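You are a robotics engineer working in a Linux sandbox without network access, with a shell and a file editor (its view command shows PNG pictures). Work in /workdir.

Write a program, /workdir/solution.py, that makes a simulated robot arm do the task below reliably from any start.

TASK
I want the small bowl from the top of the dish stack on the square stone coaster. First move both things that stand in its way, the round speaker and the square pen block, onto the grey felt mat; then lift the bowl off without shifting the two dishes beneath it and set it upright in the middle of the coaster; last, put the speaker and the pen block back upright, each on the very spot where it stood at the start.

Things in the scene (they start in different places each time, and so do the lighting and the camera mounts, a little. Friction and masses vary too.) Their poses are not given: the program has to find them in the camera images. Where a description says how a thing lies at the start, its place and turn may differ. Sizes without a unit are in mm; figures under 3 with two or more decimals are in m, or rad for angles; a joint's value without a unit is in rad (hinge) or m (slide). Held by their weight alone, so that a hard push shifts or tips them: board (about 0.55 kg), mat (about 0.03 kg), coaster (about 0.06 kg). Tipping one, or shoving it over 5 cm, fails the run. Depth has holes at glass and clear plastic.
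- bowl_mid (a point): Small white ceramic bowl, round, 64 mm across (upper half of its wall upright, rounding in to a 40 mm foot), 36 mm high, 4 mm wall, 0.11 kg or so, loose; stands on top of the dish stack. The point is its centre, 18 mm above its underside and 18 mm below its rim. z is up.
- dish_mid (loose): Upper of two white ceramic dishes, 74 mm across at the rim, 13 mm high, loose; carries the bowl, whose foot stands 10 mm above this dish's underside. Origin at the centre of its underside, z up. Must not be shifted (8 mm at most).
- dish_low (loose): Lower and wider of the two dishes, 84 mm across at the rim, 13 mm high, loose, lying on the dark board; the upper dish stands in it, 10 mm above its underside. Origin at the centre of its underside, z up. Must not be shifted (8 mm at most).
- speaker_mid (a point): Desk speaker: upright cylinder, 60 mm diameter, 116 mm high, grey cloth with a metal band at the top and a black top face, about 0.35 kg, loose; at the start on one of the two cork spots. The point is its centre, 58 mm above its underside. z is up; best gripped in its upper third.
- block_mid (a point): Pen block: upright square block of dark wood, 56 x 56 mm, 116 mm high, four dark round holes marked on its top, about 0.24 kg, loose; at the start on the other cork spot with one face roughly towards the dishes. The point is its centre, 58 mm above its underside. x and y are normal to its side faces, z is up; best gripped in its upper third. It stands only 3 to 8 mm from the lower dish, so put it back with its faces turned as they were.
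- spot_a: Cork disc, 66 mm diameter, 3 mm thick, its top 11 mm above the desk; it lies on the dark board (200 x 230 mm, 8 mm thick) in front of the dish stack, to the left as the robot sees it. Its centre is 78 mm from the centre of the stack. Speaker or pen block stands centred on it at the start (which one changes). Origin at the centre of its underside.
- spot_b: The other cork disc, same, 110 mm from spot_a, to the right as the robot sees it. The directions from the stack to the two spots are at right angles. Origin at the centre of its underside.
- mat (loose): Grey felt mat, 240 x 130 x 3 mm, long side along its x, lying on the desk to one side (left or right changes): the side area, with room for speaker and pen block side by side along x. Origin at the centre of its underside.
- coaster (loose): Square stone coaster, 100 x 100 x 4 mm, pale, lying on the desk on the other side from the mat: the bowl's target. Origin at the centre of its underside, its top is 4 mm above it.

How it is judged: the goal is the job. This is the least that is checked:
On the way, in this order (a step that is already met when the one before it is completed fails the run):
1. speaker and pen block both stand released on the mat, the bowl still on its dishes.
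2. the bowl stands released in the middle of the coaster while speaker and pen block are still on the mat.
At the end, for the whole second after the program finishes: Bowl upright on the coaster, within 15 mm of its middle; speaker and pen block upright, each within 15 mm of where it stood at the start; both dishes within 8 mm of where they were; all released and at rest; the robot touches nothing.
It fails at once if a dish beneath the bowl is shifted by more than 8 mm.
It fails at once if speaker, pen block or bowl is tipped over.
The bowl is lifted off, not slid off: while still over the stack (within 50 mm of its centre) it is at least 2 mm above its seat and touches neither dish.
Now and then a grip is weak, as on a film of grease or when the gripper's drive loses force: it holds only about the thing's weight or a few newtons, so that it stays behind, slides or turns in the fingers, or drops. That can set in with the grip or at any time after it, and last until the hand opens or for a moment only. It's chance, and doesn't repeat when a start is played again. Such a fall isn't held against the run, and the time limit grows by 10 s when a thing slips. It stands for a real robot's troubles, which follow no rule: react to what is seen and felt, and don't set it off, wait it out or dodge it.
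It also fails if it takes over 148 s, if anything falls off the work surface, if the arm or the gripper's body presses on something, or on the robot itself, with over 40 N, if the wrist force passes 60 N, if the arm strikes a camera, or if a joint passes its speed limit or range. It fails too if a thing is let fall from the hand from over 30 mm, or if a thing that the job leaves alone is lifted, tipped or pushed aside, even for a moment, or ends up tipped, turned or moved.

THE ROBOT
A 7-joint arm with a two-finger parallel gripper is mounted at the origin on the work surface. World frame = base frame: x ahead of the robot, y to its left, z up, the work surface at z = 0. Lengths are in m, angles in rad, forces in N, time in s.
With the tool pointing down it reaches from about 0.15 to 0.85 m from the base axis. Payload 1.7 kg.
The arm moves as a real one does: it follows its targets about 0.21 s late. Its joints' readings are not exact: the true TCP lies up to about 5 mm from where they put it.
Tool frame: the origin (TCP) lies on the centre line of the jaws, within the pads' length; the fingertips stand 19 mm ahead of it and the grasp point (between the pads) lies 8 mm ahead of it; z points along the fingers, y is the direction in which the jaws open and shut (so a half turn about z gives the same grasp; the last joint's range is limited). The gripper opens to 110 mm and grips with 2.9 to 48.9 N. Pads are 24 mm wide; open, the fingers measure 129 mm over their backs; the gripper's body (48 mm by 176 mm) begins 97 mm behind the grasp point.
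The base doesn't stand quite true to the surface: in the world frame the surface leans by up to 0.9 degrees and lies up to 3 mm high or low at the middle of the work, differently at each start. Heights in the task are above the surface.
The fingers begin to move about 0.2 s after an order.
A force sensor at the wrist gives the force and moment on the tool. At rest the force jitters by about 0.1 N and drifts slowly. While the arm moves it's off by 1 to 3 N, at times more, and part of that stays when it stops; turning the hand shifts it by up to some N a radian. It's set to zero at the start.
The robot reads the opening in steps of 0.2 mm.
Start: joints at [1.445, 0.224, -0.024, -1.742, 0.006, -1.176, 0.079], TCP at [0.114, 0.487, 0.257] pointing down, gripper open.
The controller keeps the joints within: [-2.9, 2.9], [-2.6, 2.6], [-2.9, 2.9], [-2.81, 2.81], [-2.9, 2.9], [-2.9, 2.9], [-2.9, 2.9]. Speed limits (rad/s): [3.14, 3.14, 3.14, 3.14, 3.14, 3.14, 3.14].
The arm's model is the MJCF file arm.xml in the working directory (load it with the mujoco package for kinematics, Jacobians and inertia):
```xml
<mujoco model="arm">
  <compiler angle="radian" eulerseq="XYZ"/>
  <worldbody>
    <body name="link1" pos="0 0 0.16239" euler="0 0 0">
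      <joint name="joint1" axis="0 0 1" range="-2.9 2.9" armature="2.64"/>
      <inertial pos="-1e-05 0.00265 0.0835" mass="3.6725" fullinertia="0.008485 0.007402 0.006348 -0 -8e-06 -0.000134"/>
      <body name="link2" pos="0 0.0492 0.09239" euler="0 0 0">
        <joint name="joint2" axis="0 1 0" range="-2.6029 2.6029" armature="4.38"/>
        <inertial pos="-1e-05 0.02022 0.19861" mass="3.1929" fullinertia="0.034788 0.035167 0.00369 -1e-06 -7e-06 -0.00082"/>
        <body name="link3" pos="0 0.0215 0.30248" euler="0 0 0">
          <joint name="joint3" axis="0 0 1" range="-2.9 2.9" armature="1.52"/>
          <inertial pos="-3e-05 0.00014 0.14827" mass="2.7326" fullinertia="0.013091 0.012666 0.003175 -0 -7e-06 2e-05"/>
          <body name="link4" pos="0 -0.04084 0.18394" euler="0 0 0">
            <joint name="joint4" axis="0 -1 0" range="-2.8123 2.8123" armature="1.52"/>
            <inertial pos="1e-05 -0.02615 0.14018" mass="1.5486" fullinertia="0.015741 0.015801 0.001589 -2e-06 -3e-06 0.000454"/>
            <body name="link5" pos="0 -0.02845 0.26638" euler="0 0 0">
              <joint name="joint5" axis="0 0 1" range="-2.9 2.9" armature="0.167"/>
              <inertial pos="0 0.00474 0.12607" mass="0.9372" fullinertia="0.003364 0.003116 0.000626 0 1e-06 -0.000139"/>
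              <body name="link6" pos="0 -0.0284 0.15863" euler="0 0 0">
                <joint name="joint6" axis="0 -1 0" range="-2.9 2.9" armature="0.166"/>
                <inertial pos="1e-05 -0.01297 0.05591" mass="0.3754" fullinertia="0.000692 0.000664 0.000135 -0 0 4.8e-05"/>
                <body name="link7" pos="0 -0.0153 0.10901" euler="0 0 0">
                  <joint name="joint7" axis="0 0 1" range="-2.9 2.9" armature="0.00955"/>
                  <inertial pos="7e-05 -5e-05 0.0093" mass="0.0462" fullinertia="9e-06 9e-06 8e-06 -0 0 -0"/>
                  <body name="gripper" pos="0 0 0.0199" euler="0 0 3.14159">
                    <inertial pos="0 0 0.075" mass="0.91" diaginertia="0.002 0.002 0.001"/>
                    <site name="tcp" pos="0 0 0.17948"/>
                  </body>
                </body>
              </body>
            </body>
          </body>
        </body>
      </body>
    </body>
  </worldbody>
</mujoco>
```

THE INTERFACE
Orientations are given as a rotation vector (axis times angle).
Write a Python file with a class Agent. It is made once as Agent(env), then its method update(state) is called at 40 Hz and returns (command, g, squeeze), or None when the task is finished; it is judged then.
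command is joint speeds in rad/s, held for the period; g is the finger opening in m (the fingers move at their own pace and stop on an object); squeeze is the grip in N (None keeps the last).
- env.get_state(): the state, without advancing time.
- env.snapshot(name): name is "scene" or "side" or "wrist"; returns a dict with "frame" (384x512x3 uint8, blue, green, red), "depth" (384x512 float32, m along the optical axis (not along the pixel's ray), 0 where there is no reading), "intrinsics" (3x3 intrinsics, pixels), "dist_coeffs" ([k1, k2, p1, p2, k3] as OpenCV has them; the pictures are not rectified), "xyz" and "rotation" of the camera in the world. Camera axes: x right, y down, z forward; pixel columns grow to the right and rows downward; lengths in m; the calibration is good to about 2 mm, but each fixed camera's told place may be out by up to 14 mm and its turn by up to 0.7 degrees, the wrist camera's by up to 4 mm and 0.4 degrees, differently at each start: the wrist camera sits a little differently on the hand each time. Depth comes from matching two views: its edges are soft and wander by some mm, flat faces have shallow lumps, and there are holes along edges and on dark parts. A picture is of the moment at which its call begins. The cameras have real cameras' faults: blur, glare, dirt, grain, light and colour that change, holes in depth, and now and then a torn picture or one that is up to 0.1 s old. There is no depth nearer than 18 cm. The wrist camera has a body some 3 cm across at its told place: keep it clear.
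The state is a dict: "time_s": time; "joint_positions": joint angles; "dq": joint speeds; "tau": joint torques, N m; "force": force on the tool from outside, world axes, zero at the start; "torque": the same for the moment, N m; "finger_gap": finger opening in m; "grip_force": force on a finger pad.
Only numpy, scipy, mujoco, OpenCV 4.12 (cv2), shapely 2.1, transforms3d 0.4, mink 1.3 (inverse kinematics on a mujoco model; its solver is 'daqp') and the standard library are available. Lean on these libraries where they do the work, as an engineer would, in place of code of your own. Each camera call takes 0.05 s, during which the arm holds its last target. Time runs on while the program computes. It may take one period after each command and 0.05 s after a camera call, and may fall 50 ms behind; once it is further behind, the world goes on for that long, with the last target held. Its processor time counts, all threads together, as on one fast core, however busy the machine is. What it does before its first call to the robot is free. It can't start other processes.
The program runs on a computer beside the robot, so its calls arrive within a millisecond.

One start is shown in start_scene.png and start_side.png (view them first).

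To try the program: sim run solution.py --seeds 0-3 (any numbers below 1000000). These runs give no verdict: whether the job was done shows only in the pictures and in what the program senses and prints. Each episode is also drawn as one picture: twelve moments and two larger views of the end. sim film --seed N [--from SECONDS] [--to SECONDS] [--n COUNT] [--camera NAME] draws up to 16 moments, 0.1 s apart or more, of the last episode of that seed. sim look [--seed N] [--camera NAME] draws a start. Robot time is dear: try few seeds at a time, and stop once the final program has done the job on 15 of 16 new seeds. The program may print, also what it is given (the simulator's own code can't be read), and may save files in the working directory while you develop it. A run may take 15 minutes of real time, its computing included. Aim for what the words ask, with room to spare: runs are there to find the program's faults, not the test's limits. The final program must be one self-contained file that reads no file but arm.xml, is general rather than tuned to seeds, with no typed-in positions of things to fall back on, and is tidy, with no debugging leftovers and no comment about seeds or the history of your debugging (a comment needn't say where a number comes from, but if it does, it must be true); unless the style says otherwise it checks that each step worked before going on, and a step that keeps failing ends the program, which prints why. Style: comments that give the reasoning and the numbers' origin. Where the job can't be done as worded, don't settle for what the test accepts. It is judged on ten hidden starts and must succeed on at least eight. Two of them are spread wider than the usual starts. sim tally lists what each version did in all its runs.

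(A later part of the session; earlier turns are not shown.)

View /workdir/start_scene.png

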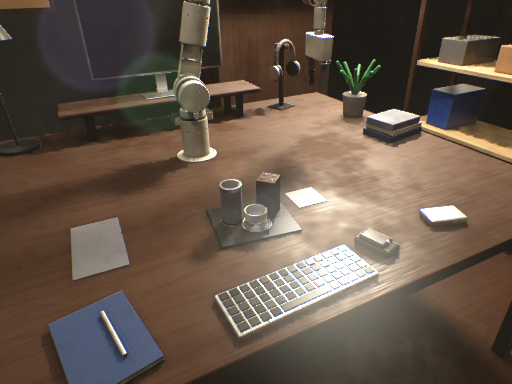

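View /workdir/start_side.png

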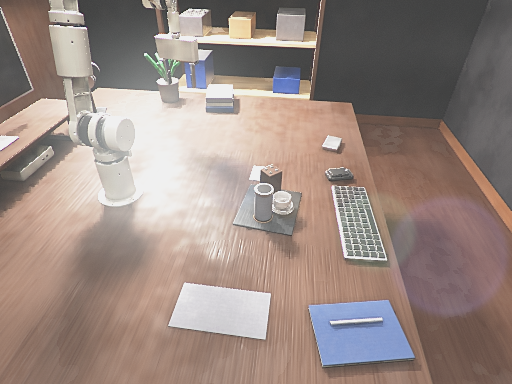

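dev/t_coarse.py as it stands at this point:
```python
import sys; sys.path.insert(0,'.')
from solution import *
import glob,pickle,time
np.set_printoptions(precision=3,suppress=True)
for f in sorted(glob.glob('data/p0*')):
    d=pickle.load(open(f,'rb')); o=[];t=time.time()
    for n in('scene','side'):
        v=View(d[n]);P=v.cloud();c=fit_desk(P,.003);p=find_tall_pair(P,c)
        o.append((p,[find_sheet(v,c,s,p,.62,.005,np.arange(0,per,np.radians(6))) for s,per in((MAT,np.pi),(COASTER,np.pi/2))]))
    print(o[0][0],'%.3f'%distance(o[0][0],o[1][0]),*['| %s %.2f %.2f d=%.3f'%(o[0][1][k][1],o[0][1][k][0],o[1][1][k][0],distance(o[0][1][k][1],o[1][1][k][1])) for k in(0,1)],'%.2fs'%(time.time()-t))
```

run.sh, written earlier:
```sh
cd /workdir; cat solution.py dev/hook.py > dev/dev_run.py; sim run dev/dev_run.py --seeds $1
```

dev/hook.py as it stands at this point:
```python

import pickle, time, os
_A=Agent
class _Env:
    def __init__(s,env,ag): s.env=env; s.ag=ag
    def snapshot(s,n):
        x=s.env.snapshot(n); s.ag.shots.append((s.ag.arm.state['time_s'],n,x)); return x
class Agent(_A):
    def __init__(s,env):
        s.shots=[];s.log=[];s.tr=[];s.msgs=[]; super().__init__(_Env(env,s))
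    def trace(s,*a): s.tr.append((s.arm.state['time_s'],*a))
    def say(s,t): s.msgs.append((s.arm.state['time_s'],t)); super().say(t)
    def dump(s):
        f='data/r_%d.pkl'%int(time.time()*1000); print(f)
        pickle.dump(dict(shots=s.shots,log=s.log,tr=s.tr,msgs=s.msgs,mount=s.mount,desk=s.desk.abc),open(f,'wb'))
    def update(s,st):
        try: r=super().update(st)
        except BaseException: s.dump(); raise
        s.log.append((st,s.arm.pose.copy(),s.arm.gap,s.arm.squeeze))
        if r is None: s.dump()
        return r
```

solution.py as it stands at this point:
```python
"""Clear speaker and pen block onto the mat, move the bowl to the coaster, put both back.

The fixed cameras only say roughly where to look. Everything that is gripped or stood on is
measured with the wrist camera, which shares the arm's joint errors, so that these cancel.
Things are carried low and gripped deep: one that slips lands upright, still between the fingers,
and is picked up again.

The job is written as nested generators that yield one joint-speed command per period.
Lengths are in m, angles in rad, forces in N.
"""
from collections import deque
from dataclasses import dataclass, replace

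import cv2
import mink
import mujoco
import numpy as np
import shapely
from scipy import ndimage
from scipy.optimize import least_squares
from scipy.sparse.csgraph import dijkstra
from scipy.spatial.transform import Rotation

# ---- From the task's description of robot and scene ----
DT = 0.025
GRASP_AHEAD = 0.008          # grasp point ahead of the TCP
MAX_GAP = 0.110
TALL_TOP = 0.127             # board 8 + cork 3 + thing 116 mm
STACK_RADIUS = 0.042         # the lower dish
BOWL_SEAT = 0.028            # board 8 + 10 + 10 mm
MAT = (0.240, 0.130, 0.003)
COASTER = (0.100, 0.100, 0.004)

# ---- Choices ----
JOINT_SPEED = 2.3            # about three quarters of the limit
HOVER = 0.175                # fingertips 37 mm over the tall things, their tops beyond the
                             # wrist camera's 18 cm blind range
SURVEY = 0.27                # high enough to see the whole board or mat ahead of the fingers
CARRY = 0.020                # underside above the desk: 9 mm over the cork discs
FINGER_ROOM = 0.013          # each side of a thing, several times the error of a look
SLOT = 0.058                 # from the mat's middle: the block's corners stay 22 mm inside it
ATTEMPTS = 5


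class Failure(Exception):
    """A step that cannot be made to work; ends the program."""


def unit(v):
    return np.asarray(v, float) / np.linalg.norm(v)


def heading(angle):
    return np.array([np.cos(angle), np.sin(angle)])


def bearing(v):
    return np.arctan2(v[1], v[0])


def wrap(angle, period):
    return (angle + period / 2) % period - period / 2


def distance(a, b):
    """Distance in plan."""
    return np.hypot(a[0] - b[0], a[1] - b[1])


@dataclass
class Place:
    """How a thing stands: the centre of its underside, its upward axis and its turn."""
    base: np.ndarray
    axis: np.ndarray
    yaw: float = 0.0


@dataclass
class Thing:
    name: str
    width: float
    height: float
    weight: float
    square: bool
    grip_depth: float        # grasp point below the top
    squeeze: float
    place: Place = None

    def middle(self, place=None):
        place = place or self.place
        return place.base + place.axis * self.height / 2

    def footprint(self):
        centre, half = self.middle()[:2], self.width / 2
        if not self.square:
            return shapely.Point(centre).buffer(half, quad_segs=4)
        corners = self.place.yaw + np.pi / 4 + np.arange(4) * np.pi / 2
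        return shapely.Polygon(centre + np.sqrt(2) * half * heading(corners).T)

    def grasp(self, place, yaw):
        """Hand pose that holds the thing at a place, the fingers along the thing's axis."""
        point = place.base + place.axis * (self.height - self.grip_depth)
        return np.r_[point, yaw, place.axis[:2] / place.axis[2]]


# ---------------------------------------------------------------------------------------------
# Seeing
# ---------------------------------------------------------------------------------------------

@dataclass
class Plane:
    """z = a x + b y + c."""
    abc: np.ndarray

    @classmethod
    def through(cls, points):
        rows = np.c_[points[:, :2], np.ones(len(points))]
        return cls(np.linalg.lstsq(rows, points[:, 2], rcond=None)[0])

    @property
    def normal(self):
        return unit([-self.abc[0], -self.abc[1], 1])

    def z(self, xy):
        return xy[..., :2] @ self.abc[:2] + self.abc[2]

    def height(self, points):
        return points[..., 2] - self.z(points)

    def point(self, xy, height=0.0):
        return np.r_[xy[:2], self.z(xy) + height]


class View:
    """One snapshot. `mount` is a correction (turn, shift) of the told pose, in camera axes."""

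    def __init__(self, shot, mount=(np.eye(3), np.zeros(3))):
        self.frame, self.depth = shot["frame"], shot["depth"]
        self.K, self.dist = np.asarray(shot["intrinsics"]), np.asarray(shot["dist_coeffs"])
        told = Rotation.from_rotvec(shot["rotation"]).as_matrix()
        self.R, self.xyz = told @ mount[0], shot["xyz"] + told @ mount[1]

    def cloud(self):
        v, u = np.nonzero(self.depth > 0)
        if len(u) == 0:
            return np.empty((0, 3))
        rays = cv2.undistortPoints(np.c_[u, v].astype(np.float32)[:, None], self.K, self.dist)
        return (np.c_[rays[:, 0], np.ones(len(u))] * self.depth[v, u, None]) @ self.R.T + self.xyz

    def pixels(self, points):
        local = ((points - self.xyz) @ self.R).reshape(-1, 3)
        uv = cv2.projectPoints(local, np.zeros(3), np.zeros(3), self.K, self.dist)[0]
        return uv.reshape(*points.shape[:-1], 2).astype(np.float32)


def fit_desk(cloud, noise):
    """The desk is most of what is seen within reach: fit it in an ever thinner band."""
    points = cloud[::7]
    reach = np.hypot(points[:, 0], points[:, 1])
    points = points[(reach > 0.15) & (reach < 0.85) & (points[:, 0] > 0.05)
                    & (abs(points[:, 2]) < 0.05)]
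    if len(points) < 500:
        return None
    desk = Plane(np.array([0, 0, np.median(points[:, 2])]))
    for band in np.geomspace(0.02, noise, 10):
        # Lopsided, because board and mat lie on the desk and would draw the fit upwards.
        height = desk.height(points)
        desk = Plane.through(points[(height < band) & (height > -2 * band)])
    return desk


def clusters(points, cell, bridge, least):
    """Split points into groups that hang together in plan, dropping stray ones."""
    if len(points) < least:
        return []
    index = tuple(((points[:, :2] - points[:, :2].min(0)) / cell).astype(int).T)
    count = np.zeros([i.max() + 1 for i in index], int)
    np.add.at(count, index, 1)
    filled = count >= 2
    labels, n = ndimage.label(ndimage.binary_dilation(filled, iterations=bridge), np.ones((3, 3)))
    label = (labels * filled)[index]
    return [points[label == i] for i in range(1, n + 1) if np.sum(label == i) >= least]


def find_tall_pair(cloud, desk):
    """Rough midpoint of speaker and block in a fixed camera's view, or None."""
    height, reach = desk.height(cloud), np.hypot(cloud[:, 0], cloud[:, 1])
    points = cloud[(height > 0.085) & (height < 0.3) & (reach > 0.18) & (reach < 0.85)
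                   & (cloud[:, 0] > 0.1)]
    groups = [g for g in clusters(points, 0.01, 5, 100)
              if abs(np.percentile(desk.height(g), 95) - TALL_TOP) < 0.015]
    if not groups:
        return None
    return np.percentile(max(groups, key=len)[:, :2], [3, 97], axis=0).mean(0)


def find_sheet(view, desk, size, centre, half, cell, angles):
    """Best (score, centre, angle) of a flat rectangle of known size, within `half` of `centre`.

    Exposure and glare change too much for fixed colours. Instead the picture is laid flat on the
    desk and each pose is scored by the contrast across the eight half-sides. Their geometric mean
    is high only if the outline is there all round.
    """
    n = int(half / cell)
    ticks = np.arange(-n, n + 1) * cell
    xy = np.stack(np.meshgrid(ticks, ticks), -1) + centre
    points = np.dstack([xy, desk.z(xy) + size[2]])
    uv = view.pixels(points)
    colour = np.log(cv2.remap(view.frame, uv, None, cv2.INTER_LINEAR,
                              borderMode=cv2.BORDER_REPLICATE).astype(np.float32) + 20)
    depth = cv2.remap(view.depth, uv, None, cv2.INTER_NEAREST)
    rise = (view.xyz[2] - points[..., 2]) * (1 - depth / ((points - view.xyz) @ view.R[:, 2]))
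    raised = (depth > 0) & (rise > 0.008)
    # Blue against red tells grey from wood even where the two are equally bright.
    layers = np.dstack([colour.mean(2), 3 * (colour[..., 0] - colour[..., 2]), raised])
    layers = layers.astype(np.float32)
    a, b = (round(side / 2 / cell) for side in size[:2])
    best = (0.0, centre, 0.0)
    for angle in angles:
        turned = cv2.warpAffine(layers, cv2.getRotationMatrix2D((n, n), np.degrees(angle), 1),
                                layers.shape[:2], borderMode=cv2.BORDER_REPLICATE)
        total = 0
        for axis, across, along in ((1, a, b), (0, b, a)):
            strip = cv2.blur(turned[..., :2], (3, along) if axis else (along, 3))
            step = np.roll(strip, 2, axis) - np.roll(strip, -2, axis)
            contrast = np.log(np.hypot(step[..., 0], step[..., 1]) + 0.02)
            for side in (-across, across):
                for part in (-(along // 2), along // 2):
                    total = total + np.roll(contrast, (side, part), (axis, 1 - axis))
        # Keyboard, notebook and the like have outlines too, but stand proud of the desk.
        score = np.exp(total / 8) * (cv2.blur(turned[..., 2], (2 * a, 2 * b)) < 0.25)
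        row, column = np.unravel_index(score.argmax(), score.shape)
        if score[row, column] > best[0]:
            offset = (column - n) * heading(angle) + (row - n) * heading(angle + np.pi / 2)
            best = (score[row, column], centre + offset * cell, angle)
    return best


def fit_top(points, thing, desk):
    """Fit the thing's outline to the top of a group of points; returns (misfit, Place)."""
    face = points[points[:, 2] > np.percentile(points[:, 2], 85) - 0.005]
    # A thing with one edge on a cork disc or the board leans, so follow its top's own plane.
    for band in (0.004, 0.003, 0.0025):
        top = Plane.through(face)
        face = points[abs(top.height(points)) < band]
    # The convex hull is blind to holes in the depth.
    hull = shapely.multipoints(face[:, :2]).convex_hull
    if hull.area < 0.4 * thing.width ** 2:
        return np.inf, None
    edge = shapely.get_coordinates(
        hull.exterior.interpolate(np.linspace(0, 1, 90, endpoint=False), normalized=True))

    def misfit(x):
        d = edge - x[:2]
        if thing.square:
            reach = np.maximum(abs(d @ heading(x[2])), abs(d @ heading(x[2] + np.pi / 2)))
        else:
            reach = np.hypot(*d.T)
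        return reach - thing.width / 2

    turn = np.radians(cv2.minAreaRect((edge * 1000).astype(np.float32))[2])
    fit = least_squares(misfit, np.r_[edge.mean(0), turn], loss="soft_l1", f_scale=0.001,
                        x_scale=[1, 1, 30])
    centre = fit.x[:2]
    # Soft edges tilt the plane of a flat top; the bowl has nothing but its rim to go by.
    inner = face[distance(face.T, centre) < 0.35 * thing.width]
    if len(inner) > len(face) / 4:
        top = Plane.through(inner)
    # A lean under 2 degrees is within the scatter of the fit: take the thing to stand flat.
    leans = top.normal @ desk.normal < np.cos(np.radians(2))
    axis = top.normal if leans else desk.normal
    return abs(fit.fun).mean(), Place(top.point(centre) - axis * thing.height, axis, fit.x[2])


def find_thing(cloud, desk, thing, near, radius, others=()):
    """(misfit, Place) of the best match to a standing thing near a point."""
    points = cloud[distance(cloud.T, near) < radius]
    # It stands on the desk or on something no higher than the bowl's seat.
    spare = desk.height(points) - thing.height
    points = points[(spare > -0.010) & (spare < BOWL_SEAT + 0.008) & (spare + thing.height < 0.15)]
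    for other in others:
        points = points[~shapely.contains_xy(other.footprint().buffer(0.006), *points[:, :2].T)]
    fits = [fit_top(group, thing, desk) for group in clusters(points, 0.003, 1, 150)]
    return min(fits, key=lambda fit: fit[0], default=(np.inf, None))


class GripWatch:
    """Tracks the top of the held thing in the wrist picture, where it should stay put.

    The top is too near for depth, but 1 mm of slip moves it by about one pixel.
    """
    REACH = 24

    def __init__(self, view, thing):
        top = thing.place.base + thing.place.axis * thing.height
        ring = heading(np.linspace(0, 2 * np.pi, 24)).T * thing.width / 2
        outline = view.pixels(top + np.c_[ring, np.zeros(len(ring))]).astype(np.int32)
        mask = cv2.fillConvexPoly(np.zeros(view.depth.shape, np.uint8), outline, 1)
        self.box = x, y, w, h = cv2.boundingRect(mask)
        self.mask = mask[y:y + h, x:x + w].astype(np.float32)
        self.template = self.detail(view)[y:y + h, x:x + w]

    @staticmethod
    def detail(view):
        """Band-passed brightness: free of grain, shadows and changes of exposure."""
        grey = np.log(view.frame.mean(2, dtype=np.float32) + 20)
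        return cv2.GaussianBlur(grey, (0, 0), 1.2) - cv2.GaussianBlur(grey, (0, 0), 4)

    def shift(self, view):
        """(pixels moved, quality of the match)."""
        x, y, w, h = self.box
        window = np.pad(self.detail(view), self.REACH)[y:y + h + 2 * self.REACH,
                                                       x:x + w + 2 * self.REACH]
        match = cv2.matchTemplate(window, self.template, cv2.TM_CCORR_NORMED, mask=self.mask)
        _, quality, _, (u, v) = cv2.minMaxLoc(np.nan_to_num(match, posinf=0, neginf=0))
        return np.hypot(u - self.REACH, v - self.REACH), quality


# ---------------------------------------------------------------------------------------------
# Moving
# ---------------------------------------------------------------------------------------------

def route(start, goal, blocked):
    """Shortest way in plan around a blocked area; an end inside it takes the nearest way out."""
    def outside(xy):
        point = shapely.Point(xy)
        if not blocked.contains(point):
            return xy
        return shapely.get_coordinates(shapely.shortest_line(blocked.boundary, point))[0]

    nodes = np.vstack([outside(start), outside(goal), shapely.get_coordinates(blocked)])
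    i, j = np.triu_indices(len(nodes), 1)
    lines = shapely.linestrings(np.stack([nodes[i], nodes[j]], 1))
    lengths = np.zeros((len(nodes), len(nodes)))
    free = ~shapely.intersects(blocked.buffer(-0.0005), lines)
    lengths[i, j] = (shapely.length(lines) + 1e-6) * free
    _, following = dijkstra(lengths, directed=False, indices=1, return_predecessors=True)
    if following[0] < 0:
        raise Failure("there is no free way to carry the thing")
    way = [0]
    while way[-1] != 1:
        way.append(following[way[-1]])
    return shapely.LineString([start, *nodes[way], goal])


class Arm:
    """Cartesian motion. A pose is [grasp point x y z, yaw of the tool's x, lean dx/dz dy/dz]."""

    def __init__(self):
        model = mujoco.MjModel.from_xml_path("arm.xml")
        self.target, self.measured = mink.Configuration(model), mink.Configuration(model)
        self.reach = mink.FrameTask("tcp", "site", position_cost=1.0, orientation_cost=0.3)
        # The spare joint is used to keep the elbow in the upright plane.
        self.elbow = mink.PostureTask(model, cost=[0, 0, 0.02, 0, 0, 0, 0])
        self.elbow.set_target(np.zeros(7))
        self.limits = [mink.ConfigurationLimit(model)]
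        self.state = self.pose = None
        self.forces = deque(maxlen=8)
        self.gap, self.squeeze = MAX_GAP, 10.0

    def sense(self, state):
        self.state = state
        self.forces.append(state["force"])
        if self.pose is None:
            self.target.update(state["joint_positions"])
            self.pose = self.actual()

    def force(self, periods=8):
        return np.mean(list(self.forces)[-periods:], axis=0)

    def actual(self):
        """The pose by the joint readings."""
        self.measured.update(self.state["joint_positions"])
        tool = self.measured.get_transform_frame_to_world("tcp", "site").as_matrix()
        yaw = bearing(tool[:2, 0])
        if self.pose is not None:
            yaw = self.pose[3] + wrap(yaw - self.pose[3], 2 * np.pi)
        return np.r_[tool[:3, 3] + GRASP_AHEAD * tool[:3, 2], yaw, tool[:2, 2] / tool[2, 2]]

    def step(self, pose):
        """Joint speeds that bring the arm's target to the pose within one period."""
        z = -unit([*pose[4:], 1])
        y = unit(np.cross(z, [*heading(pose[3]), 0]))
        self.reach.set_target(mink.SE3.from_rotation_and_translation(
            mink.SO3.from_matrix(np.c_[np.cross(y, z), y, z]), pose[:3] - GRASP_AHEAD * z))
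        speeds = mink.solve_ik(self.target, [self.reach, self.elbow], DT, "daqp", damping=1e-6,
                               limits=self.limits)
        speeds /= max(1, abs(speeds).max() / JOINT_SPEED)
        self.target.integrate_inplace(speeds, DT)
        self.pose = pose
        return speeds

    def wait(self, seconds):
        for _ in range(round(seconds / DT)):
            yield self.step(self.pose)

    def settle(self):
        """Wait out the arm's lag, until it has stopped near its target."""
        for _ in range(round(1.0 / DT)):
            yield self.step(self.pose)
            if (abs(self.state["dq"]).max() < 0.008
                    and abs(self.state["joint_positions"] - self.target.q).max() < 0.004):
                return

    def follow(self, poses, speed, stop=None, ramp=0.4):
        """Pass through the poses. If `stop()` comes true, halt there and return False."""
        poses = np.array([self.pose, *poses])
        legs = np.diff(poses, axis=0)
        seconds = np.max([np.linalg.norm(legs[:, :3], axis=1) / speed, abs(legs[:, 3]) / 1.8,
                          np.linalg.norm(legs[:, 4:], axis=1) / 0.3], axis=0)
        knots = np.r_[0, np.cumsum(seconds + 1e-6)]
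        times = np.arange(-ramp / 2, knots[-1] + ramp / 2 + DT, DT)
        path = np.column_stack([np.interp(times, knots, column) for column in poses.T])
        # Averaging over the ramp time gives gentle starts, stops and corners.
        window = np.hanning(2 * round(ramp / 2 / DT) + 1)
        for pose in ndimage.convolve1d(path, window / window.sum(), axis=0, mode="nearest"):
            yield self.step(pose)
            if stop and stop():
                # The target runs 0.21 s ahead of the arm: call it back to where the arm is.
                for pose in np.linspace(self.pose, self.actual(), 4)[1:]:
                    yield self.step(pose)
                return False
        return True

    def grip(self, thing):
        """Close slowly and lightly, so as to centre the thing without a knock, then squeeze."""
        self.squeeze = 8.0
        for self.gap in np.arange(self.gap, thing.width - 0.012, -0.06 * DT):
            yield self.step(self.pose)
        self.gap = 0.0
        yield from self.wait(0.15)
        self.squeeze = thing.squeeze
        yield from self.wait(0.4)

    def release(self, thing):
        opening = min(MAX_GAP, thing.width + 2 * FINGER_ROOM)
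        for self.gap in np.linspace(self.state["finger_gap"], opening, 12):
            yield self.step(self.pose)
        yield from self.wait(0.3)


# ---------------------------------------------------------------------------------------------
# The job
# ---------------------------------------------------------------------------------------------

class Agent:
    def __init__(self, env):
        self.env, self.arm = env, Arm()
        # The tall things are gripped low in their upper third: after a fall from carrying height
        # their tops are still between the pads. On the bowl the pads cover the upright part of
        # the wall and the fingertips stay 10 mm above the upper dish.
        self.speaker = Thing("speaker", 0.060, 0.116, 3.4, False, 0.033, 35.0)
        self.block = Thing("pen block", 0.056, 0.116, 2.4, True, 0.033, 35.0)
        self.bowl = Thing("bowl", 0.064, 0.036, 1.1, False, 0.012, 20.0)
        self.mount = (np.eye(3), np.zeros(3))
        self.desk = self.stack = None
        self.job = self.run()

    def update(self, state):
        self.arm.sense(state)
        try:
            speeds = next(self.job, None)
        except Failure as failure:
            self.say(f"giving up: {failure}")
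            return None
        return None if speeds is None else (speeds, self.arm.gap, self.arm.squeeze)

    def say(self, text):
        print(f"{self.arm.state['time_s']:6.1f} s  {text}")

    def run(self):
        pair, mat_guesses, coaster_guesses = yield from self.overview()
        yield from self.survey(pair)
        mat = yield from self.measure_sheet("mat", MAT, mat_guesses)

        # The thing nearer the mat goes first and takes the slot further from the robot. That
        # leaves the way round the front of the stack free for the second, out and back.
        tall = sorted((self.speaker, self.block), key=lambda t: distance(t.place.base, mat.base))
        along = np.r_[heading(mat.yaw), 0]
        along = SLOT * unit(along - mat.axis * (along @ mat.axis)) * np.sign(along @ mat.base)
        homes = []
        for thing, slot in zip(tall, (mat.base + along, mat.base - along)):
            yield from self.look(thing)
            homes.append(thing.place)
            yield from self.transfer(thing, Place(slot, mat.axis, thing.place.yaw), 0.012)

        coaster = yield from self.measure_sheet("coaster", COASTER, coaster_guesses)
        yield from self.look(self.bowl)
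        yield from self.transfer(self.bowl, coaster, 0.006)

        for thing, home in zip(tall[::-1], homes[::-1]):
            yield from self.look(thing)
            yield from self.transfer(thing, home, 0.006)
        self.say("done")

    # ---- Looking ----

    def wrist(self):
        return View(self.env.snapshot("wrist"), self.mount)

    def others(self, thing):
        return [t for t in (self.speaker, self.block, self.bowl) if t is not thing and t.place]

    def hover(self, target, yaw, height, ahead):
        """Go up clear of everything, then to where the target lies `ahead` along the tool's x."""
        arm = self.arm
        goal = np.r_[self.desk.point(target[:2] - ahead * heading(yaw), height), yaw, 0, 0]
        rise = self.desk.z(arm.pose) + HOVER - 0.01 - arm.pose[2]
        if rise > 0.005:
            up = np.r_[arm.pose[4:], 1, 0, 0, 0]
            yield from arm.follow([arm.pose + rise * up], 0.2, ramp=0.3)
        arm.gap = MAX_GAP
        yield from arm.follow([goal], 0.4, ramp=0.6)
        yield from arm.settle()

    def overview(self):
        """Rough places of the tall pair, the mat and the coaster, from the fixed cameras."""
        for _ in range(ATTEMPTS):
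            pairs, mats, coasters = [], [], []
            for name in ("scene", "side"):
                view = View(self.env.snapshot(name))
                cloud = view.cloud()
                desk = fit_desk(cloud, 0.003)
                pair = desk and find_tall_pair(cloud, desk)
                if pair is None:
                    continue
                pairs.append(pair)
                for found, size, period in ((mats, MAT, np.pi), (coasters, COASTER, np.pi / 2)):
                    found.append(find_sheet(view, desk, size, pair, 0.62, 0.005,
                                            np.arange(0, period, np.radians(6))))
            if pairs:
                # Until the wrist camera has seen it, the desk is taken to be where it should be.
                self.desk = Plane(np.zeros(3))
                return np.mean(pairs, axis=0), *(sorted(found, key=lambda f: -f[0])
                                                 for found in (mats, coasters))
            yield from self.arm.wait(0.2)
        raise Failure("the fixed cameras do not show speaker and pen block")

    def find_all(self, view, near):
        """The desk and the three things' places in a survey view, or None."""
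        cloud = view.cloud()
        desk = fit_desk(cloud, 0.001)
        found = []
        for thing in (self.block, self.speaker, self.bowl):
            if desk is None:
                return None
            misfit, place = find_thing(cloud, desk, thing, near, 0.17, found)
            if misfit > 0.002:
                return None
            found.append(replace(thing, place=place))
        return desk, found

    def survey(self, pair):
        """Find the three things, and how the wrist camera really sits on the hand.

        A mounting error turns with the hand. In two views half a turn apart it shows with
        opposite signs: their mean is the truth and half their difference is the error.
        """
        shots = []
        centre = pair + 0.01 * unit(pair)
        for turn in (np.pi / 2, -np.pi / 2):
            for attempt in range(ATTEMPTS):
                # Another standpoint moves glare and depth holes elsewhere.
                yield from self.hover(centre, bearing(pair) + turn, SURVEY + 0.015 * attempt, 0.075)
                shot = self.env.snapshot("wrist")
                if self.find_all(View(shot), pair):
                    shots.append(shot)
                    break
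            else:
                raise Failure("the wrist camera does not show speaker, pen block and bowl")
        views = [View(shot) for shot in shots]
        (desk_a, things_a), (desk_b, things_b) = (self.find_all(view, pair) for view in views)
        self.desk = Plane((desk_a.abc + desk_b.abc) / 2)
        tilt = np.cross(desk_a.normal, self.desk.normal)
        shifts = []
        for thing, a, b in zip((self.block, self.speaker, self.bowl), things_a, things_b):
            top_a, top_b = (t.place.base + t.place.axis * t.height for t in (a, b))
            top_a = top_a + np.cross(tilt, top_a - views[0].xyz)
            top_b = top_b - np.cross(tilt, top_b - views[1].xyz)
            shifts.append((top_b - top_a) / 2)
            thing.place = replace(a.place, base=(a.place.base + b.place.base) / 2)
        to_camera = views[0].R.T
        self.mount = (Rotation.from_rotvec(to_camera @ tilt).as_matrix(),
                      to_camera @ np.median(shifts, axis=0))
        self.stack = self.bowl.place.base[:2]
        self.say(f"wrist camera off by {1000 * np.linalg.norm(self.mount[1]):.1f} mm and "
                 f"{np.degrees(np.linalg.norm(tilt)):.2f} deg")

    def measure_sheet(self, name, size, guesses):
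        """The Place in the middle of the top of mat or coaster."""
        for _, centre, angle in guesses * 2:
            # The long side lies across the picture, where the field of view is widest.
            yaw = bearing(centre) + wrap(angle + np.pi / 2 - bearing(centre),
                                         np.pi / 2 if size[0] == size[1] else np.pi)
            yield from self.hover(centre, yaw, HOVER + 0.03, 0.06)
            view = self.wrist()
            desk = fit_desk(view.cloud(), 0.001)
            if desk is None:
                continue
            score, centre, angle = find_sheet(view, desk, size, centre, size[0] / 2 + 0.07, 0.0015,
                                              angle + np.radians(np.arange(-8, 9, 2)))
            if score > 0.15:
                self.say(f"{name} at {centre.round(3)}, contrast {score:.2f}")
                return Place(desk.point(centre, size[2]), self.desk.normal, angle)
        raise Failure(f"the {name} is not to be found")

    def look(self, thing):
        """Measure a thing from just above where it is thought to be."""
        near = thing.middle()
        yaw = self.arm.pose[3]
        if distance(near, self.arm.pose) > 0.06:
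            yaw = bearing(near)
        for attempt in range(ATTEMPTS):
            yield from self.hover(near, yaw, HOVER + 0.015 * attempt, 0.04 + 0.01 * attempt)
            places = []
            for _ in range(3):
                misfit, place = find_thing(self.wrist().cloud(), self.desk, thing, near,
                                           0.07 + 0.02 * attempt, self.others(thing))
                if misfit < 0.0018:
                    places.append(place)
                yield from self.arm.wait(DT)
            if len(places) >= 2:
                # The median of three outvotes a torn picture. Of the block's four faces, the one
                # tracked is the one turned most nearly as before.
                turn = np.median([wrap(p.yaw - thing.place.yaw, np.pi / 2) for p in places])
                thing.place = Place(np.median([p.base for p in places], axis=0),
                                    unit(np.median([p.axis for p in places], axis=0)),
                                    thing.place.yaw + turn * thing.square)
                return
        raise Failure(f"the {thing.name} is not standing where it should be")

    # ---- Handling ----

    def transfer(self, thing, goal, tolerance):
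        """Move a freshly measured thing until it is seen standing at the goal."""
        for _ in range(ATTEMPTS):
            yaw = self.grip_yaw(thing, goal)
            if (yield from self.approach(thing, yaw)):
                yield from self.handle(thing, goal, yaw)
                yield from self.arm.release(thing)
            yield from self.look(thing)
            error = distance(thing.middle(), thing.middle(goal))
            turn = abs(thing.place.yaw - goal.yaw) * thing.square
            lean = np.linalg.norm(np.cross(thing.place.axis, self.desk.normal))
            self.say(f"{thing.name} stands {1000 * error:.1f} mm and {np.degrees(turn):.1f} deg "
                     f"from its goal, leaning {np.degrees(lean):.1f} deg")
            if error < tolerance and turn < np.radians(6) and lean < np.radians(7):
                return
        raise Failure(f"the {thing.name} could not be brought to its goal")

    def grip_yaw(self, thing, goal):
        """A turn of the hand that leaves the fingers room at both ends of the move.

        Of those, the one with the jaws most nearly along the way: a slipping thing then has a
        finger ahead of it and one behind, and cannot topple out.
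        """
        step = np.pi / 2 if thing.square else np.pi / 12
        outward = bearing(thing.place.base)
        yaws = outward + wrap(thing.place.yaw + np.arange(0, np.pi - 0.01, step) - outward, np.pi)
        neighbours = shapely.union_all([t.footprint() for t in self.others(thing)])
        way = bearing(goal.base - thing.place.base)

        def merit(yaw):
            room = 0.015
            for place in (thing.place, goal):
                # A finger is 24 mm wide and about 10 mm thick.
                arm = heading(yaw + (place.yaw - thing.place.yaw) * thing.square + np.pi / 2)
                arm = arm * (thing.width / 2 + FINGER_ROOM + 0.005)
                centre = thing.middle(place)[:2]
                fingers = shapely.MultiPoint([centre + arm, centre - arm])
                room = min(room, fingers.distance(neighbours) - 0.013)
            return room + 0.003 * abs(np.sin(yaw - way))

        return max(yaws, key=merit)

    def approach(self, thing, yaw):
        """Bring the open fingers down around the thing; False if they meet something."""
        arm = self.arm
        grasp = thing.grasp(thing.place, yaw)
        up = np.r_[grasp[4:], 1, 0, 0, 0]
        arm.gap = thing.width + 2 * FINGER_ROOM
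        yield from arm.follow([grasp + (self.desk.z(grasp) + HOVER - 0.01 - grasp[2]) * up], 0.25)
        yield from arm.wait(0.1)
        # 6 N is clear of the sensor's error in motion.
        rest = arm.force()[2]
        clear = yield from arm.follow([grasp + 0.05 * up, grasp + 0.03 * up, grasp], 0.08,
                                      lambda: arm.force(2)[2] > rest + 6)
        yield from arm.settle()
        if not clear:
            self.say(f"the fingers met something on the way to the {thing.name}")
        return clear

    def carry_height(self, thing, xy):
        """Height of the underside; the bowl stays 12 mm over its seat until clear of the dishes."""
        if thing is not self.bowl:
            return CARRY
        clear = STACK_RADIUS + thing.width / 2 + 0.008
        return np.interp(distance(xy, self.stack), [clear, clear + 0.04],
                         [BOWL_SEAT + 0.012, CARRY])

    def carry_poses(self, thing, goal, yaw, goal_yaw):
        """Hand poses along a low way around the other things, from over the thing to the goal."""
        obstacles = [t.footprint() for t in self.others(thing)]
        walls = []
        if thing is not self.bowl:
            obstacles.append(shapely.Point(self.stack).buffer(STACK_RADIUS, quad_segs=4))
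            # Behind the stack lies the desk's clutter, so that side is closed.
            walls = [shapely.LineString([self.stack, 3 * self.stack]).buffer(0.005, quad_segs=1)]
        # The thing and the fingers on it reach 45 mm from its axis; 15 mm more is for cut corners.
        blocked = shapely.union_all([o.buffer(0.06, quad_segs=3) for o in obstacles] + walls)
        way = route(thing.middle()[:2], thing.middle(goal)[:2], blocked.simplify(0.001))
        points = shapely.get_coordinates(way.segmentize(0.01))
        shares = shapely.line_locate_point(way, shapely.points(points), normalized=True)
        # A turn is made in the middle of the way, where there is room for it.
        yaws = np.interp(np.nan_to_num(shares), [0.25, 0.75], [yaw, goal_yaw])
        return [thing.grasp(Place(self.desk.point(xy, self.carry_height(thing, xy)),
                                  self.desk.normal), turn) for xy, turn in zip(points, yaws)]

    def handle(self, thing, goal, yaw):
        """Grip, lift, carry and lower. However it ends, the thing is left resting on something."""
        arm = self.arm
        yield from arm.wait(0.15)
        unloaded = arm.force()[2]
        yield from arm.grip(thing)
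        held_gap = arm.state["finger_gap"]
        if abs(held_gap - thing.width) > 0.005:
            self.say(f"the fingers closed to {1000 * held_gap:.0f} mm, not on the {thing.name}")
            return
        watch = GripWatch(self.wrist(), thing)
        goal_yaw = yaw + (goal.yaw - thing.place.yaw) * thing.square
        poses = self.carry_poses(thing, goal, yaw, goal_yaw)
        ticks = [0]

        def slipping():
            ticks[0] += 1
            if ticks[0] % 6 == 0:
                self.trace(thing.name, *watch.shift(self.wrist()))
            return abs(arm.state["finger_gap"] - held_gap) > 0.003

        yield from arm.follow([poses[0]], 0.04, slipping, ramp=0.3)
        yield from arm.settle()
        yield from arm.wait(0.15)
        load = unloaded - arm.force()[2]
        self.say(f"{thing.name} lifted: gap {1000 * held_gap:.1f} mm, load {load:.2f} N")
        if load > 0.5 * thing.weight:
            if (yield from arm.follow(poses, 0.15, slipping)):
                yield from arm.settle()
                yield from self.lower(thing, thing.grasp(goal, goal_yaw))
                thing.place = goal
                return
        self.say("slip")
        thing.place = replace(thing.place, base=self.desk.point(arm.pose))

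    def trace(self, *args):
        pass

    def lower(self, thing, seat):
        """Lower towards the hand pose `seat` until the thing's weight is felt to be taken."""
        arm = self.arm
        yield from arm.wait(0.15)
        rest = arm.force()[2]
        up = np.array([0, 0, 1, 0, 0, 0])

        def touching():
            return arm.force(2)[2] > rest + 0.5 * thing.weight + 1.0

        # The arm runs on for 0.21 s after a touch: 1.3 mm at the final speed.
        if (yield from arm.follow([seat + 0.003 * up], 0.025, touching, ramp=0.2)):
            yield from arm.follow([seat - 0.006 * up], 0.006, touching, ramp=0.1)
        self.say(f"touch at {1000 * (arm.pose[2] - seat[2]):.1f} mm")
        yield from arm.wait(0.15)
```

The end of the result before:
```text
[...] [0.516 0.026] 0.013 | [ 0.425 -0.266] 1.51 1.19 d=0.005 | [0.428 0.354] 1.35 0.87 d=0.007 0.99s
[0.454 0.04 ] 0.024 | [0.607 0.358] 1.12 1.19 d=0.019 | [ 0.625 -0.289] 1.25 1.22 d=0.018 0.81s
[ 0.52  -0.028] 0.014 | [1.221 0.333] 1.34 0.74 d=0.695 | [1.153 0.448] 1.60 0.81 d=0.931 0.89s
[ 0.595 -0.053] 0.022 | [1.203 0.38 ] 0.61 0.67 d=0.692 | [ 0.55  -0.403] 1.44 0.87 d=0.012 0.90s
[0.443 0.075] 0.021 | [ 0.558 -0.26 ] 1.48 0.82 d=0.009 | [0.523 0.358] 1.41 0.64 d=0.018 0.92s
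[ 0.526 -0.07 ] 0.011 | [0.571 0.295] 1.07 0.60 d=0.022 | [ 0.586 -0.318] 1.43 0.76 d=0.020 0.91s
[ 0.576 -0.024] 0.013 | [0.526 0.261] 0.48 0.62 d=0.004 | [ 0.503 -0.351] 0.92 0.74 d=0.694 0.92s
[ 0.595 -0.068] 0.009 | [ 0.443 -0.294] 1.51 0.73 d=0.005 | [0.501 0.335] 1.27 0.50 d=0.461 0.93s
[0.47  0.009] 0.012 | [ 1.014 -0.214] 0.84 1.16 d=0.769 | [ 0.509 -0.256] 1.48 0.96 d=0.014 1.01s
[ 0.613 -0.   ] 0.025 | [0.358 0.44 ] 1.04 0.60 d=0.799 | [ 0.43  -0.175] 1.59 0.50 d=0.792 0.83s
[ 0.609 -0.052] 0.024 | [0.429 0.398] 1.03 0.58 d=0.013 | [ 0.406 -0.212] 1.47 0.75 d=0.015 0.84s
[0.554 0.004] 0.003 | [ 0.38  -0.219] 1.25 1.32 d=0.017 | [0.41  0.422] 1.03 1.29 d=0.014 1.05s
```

```bash
cd /workdir; python - <<'E'
s=open('solution.py').read()
s=s.replace("""    raised = (depth > 0) & (rise > 0.008)
""","""    unseen = np.any((uv < 0) | (uv > view.depth.shape[::-1]), axis=2)
    off_desk = unseen | ((depth > 0) & (abs(rise) > 0.008)) | (np.linalg.norm(xy, axis=2) > 0.85)
""").replace("colour[..., 2]), raised])","colour[..., 2]), off_desk])").replace("but stand proud of the desk.","but are not level with the desk.")
open('solution.py','w').write(s)
E
python dev/t_coarse.py; bash dev/run.sh 0
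```

```text
[ 0.614 -0.033] 0.012 | [ 0.483 -0.231] 1.53 0.81 d=0.019 | [0.564 0.394] 1.42 0.50 d=0.493 1.10s
[ 0.543 -0.074] 0.010 | [ 0.542 -0.365] 1.15 0.99 d=0.004 | [0.518 0.256] 0.84 1.35 d=0.002 0.83s
[ 0.57  -0.103] 0.009 | [0.496 0.225] 1.31 0.47 d=0.016 | [ 0.515 -0.395] 1.61 1.12 d=0.009 0.96s
[0.434 0.048] 0.009 | [ 0.479 -0.284] 1.44 0.80 d=0.003 | [0.452 0.347] 0.88 0.50 d=0.005 0.91s
[ 0.56  -0.072] 0.014 | [ 0.435 -0.387] 1.39 0.88 d=0.006 | [0.458 0.226] 1.19 0.73 d=0.004 1.09s
[0.472 0.055] 0.016 | [ 0.524 -0.307] 1.54 0.94 d=0.013 | [0.607 0.295] 1.46 0.66 d=0.017 1.06s
[ 0.463 -0.015] 0.012 | [ 0.513 -0.405] 1.57 1.03 d=0.008 | [0.517 0.215] 1.13 0.36 d=0.653 1.05s
[ 0.632 -0.123] 0.010 | [ 0.699 -0.267] 0.58 1.08 d=0.545 | [ 0.592 -0.338] 1.40 1.10 d=0.012 1.06s
[ 0.625 -0.061] 0.007 | [ 0.382 -0.338] 1.60 1.03 d=0.003 | [0.465 0.294] 1.51 0.99 d=0.009 1.06s
[0.432 0.132] 0.020 | [0.202 0.853] 0.87 0.39 d=0.019 | [ 0.5   -0.195] 1.44 0.88 d=0.015 0.94s
[0.613 0.054] 0.021 | [ 0.507 -0.292] 1.48 0.45 d=0.010 | [0.476 0.33 ] 0.93 0.41 d=0.018 0.99s
[ 0.477 -0.055] 0.008 | [ 0.388 -0.356] 1.49 0.90 d=0.010 | [0.43  0.245] 1.42 0.74 d=0.020 0.86s
[0.448 0.066] 0.024 | [0.598 0.326] 1.35 0.94 d=0.019 | [ 0.522 -0.286] 1.23 1.10 d=0.010 0.95s
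[0.587 0.027] 0.016 | [ 0.512 -0.321] 1.63 1.08 d=0.006 | [0.603 0.286] 1.47 0.50 d=0.350 0.89s
[0.516 0.026] 0.013 | [ 0.425 -0.266] 1.51 1.19 d=0.005 | [0.428 0.354] 1.35 0.87 d=0.007 0.98s
[0.454 0.04 ] 0.024 | [0.607 0.358] 1.12 1.19 d=0.019 | [ 0.625 -0.289] 1.25 1.22 d=0.018 0.89s
[ 0.52  -0.028] 0.014 | [0.52  0.359] 1.33 0.74 d=0.013 | [ 0.526 -0.228] 1.46 0.81 d=0.015 0.91s
[ 0.595 -0.053] 0.022 | [0.54  0.217] 0.54 0.67 d=0.009 | [ 0.55  -0.403] 1.44 0.87 d=0.012 0.85s
[0.443 0.075] 0.021 | [ 0.558 -0.26 ] 1.48 0.82 d=0.009 | [0.523 0.358] 1.41 0.64 d=0.018 0.86s
[ 0.526 -0.07 ] 0.011 | [0.571 0.295] 1.07 0.60 d=0.022 | [ 0.586 -0.318] 1.43 0.76 d=0.020 0.85s
[ 0.576 -0.024] 0.013 | [0.526 0.261] 0.48 0.62 d=0.004 | [ 0.503 -0.351] 0.92 0.61 d=0.006 0.72s
[ 0.595 -0.068] 0.009 | [ 0.443 -0.294] 1.51 0.73 d=0.005 | [0.501 0.335] 1.27 0.36 d=0.492 0.82s
[0.47  0.009] 0.012 | [ 0.51  -0.186] 0.44 1.16 d=0.542 | [ 0.509 -0.256] 1.48 0.96 d=0.014 1.00s
[ 0.613 -0.   ] 0.025 | [0.358 0.44 ] 1.04 0.52 d=0.022 | [ 0.43  -0.175] 1.59 0.48 d=0.246 0.90s
[ 0.609 -0.052] 0.024 | [0.429 0.398] 1.03 0.58 d=0.013 | [ 0.406 -0.212] 1.47 0.75 d=0.015 0.88s
[0.554 0.004] 0.003 | [ 0.38  -0.219] 1.25 1.32 d=0.017 | [0.41  0.422] 1.03 1.29 d=0.014 0.95s
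seed 0: stopped at 89.04 s: the program stopped with an error, or used up its computing time (89.04 s, 0.24 s of it while the program computed)
  peaks (forces smoothed over 0.04 s; joint_speed as a share of its limit): {'wrist_N': 6.22, 'joint_speed': 0.63}
  printed:
    Traceback (most recent call last):
      File "/workdir/dev/dev_run.py", line 792, in update
        if r is None: s.dump()
                      ~~~~~~^^
      File "/workdir/dev/dev_run.py", line 787, in dump
        pickle.dump(dict(shots=s.shots,log=s.log,tr=s.tr,msgs=s.msgs,mount=s.mount,desk=s.desk.abc),open(f,'wb'))
        ~~~~~~~~~~~^^^^^^^^^^^^^^^^^^^^^^^^^^^^^^^^^^^^^^^^^^^^^^^^^^^^^^^^^^^^^^^^^^^^^^^^^^^^^^^^^^^^^^^^^^^^^^
    OSError: [Errno 27] File too large
       5.7 s  wrist camera off by 2.0 mm and 0.37 deg
       7.7 s  mat at [ 0.475 -0.283], contrast 0.72
      14.8 s  pen block lifted: gap 55.8 mm, load 2.72 N
      20.0 s  touch at 1.6 mm
      22.7 s  pen block stands 0.9 mm and 0.1 deg from its goal, leaning 0.0 deg
      30.2 s  speaker lifted: gap 59.5 mm, load 4.64 N
      36.1 s  touch at 1.5 mm
      38.8 s  speaker stands 1.4 mm and 0.0 deg from its goal, leaning 0.0 deg
      41.3 s  coaster at [0.451 0.342], contrast 1.10
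      48.6 s  bowl lifted: gap 64.1 mm, load 1.14 N
      53.8 s  touch at 0.7 mm
      56.8 s  bowl stands 1.1 mm and 0.0 deg from its goal, leaning 0.0 deg
      64.8 s  speaker lifted: gap 59.5 mm, load 4.27 N
      70.8 s  touch at 0.1 mm
      73.6 s  speaker stands 1.1 mm and 0.0 deg from its goal, leaning 4.9 deg
      81.5 s  pen block lifted: gap 55.8 mm, load 2.86 N
      86.4 s  touch at 0.5 mm
      89.0 s  pen block stands 0.3 mm and 0.3 deg from its goal, leaning 0.0 deg
      89.0 s  done
    data/r_1799216975533.pkl
seed 0 drawn, picture: /workdir/pics/film_31_0.png
1 run
```

View /workdir/pics/film_31_0.png

```bash
cd /workdir; rm data/r_*; python - <<'E'
s=open('dev/hook.py').read()
s=s.replace("s.ag.shots.append((s.ag.arm.state['time_s'],n,x)); return x","s.ag.shots.append((s.ag.arm.state['time_s'],n,dict(x),s.ag.arm.gap==0)); return x")
s=s.replace("        f='data/r_","""        for t,n,x,held in s.shots:
            x['frame']=cv2.imencode('.jpg',x['frame'],[1,95])[1]
            x['depth']=None if held else cv2.imencode('.png',(x['depth'].clip(0,6)*1e4).astype(np.uint16))[1]
        f='data/r_""")
open('dev/hook.py','w').write(s)
E
bash dev/run.sh 1-4; ls -la data/r_*; df -h . | tail -1
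```

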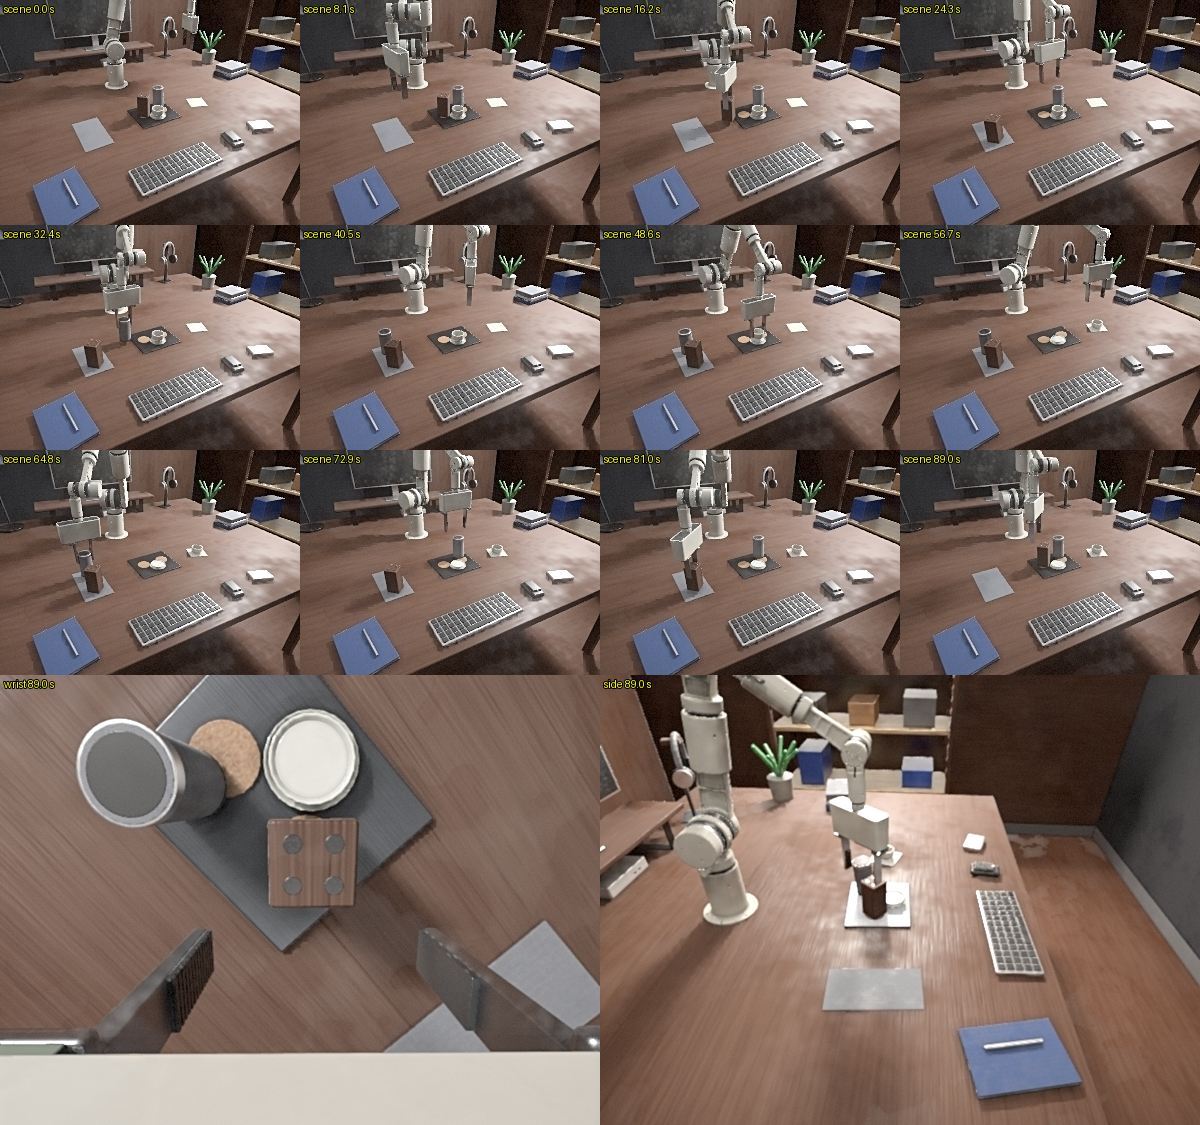

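```text
seed 1: ran (89.83 s, 0.36 s of it while the program computed)
  peaks (forces smoothed over 0.04 s; joint_speed as a share of its limit): {'wrist_N': 5.44, 'joint_speed': 0.62}
  printed:
       6.2 s  wrist camera off by 3.7 mm and 0.14 deg
       8.0 s  mat at [ 0.535 -0.361], contrast 0.86
      15.1 s  speaker lifted: gap 59.5 mm, load 4.76 N
      20.1 s  touch at 1.4 mm
      22.8 s  speaker stands 0.4 mm and 0.0 deg from its goal, leaning 0.0 deg
      29.9 s  pen block lifted: gap 55.8 mm, load 2.77 N
      36.0 s  touch at 0.2 mm
      38.8 s  pen block stands 0.8 mm and 0.2 deg from its goal, leaning 0.0 deg
      41.2 s  coaster at [0.512 0.254], contrast 1.40
      48.5 s  bowl lifted: gap 63.7 mm, load 1.47 N
      54.1 s  touch at -0.4 mm
      57.2 s  bowl stands 0.6 mm and 0.0 deg from its goal, leaning 0.0 deg
      64.9 s  pen block lifted: gap 55.9 mm, load 2.71 N
      70.7 s  touch at 0.8 mm
      73.4 s  pen block stands 0.1 mm and 0.2 deg from its goal, leaning 0.0 deg
      81.1 s  speaker lifted: gap 59.5 mm, load 4.59 N
      85.7 s  touch at 0.8 mm
      88.4 s  speaker stands 0.7 mm and 0.0 deg from its goal, leaning 0.0 deg
      88.4 s  done
    data/r_1799217278026.pkl
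seed 2: ran (87.64 s, 0.44 s of it while the program computed)
  peaks (forces smoothed over 0.04 s; joint_speed as a share of its limit): {'wrist_N': 5.94, 'joint_speed': 0.62}
  printed:
       6.2 s  wrist camera off by 2.8 mm and 0.15 deg
       7.9 s  mat at [ 0.482 -0.241], contrast 0.44
      14.9 s  speaker lifted: gap 59.5 mm, load 4.70 N
      19.0 s  touch at 1.9 mm
      21.7 s  speaker stands 0.5 mm and 0.0 deg from its goal, leaning 0.0 deg
      28.6 s  pen block lifted: gap 55.8 mm, load 2.83 N
      34.2 s  touch at 0.5 mm
      37.0 s  pen block stands 1.1 mm and 0.7 deg from its goal, leaning 0.0 deg
      39.5 s  coaster at [0.566 0.383], contrast 0.51
      47.2 s  bowl lifted: gap 64.4 mm, load 1.37 N
      53.8 s  touch at -0.2 mm
      56.8 s  bowl stands 0.7 mm and 0.0 deg from its goal, leaning 0.0 deg
      64.6 s  pen block lifted: gap 55.8 mm, load 2.94 N
      70.0 s  touch at 0.4 mm
      72.7 s  pen block stands 0.2 mm and 0.5 deg from its goal, leaning 0.0 deg
      79.7 s  speaker lifted: gap 59.5 mm, load 4.59 N
      83.5 s  touch at 0.5 mm
      86.2 s  speaker stands 0.1 mm and 0.0 deg from its goal, leaning 0.0 deg
      86.2 s  done
    data/r_1799217270671.pkl
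seed 3: ran (91.6 s, 0.45 s of it while the program computed)
  peaks (forces smoothed over 0.04 s; joint_speed as a share of its limit): {'wrist_N': 5.6, 'joint_speed': 0.62}
  printed:
       6.2 s  wrist camera off by 0.9 mm and 0.23 deg
       9.1 s  mat at [0.5   0.221], contrast 1.14
      15.9 s  speaker lifted: gap 59.5 mm, load 4.63 N
      20.7 s  touch at 1.9 mm
      23.4 s  speaker stands 0.4 mm and 0.0 deg from its goal, leaning 0.0 deg
      30.7 s  pen block lifted: gap 55.8 mm, load 2.17 N
      37.3 s  touch at 0.8 mm
      40.0 s  pen block stands 0.7 mm and 0.2 deg from its goal, leaning 0.0 deg
      42.5 s  coaster at [ 0.511 -0.397], contrast 1.09
      49.9 s  bowl lifted: gap 63.5 mm, load 1.28 N
      55.6 s  touch at -0.2 mm
      58.6 s  bowl stands 0.7 mm and 0.0 deg from its goal, leaning 0.0 deg
      66.5 s  pen block lifted: gap 55.8 mm, load 2.27 N
      72.7 s  touch at 0.6 mm
      75.4 s  pen block stands 0.7 mm and 0.0 deg from its goal, leaning 0.0 deg
      82.8 s  speaker lifted: gap 59.5 mm, load 4.81 N
      87.4 s  touch at 0.6 mm
      90.1 s  speaker stands 0.7 mm and 0.0 deg from its goal, leaning 0.0 deg
      90.1 s  done
    data/r_1799217279499.pkl
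seed 4: ran (90.94 s, 0.49 s of it while the program computed)
  peaks (forces smoothed over 0.04 s; joint_speed as a share of its limit): {'wrist_N': 5.8, 'joint_speed': 0.62}
  printed:
       6.2 s  wrist camera off by 1.8 mm and 0.12 deg
       8.2 s  mat at [ 0.434 -0.386], contrast 1.01
      14.9 s  speaker lifted: gap 59.5 mm, load 4.12 N
      19.7 s  touch at 1.8 mm
      22.5 s  speaker stands 0.2 mm and 0.0 deg from its goal, leaning 0.0 deg
      29.7 s  pen block lifted: gap 55.8 mm, load 2.51 N
      36.4 s  touch at 0.8 mm
      39.2 s  pen block stands 1.2 mm and 0.1 deg from its goal, leaning 0.0 deg
      41.6 s  coaster at [0.462 0.227], contrast 1.30
      49.1 s  bowl lifted: gap 63.4 mm, load 1.61 N
      54.8 s  touch at -0.1 mm
      57.9 s  bowl stands 0.6 mm and 0.0 deg from its goal, leaning 0.0 deg
      65.7 s  pen block lifted: gap 55.8 mm, load 2.66 N
      72.0 s  touch at 0.5 mm
      74.7 s  pen block stands 0.2 mm and 0.3 deg from its goal, leaning 0.0 deg
      82.1 s  speaker lifted: gap 59.5 mm, load 4.00 N
      86.7 s  touch at 0.5 mm
      89.4 s  speaker stands 0.2 mm and 0.0 deg from its goal, leaning 0.0 deg
      89.4 s  done
    data/r_1799217286470.pkl
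seed 1 drawn, picture: /workdir/pics/film_35_1.png
seed 2 drawn, picture: /workdir/pics/film_35_2.png
seed 3 drawn, picture: /workdir/pics/film_35_3.png
seed 4 drawn, picture: /workdir/pics/film_35_4.png
4 run
-rw-r--r-- 1 agent agent 13424743 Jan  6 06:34 data/r_1799217270671.pkl
-rw-r--r-- 1 agent agent 15412755 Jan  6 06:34 data/r_1799217278026.pkl
-rw-r--r-- 1 agent agent 14641434 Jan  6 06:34 data/r_1799217279499.pkl
-rw-r--r-- 1 agent agent 14837814 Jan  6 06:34 data/r_1799217286470.pkl
/dev/vda        252G  2.6G   79G   4% /
```

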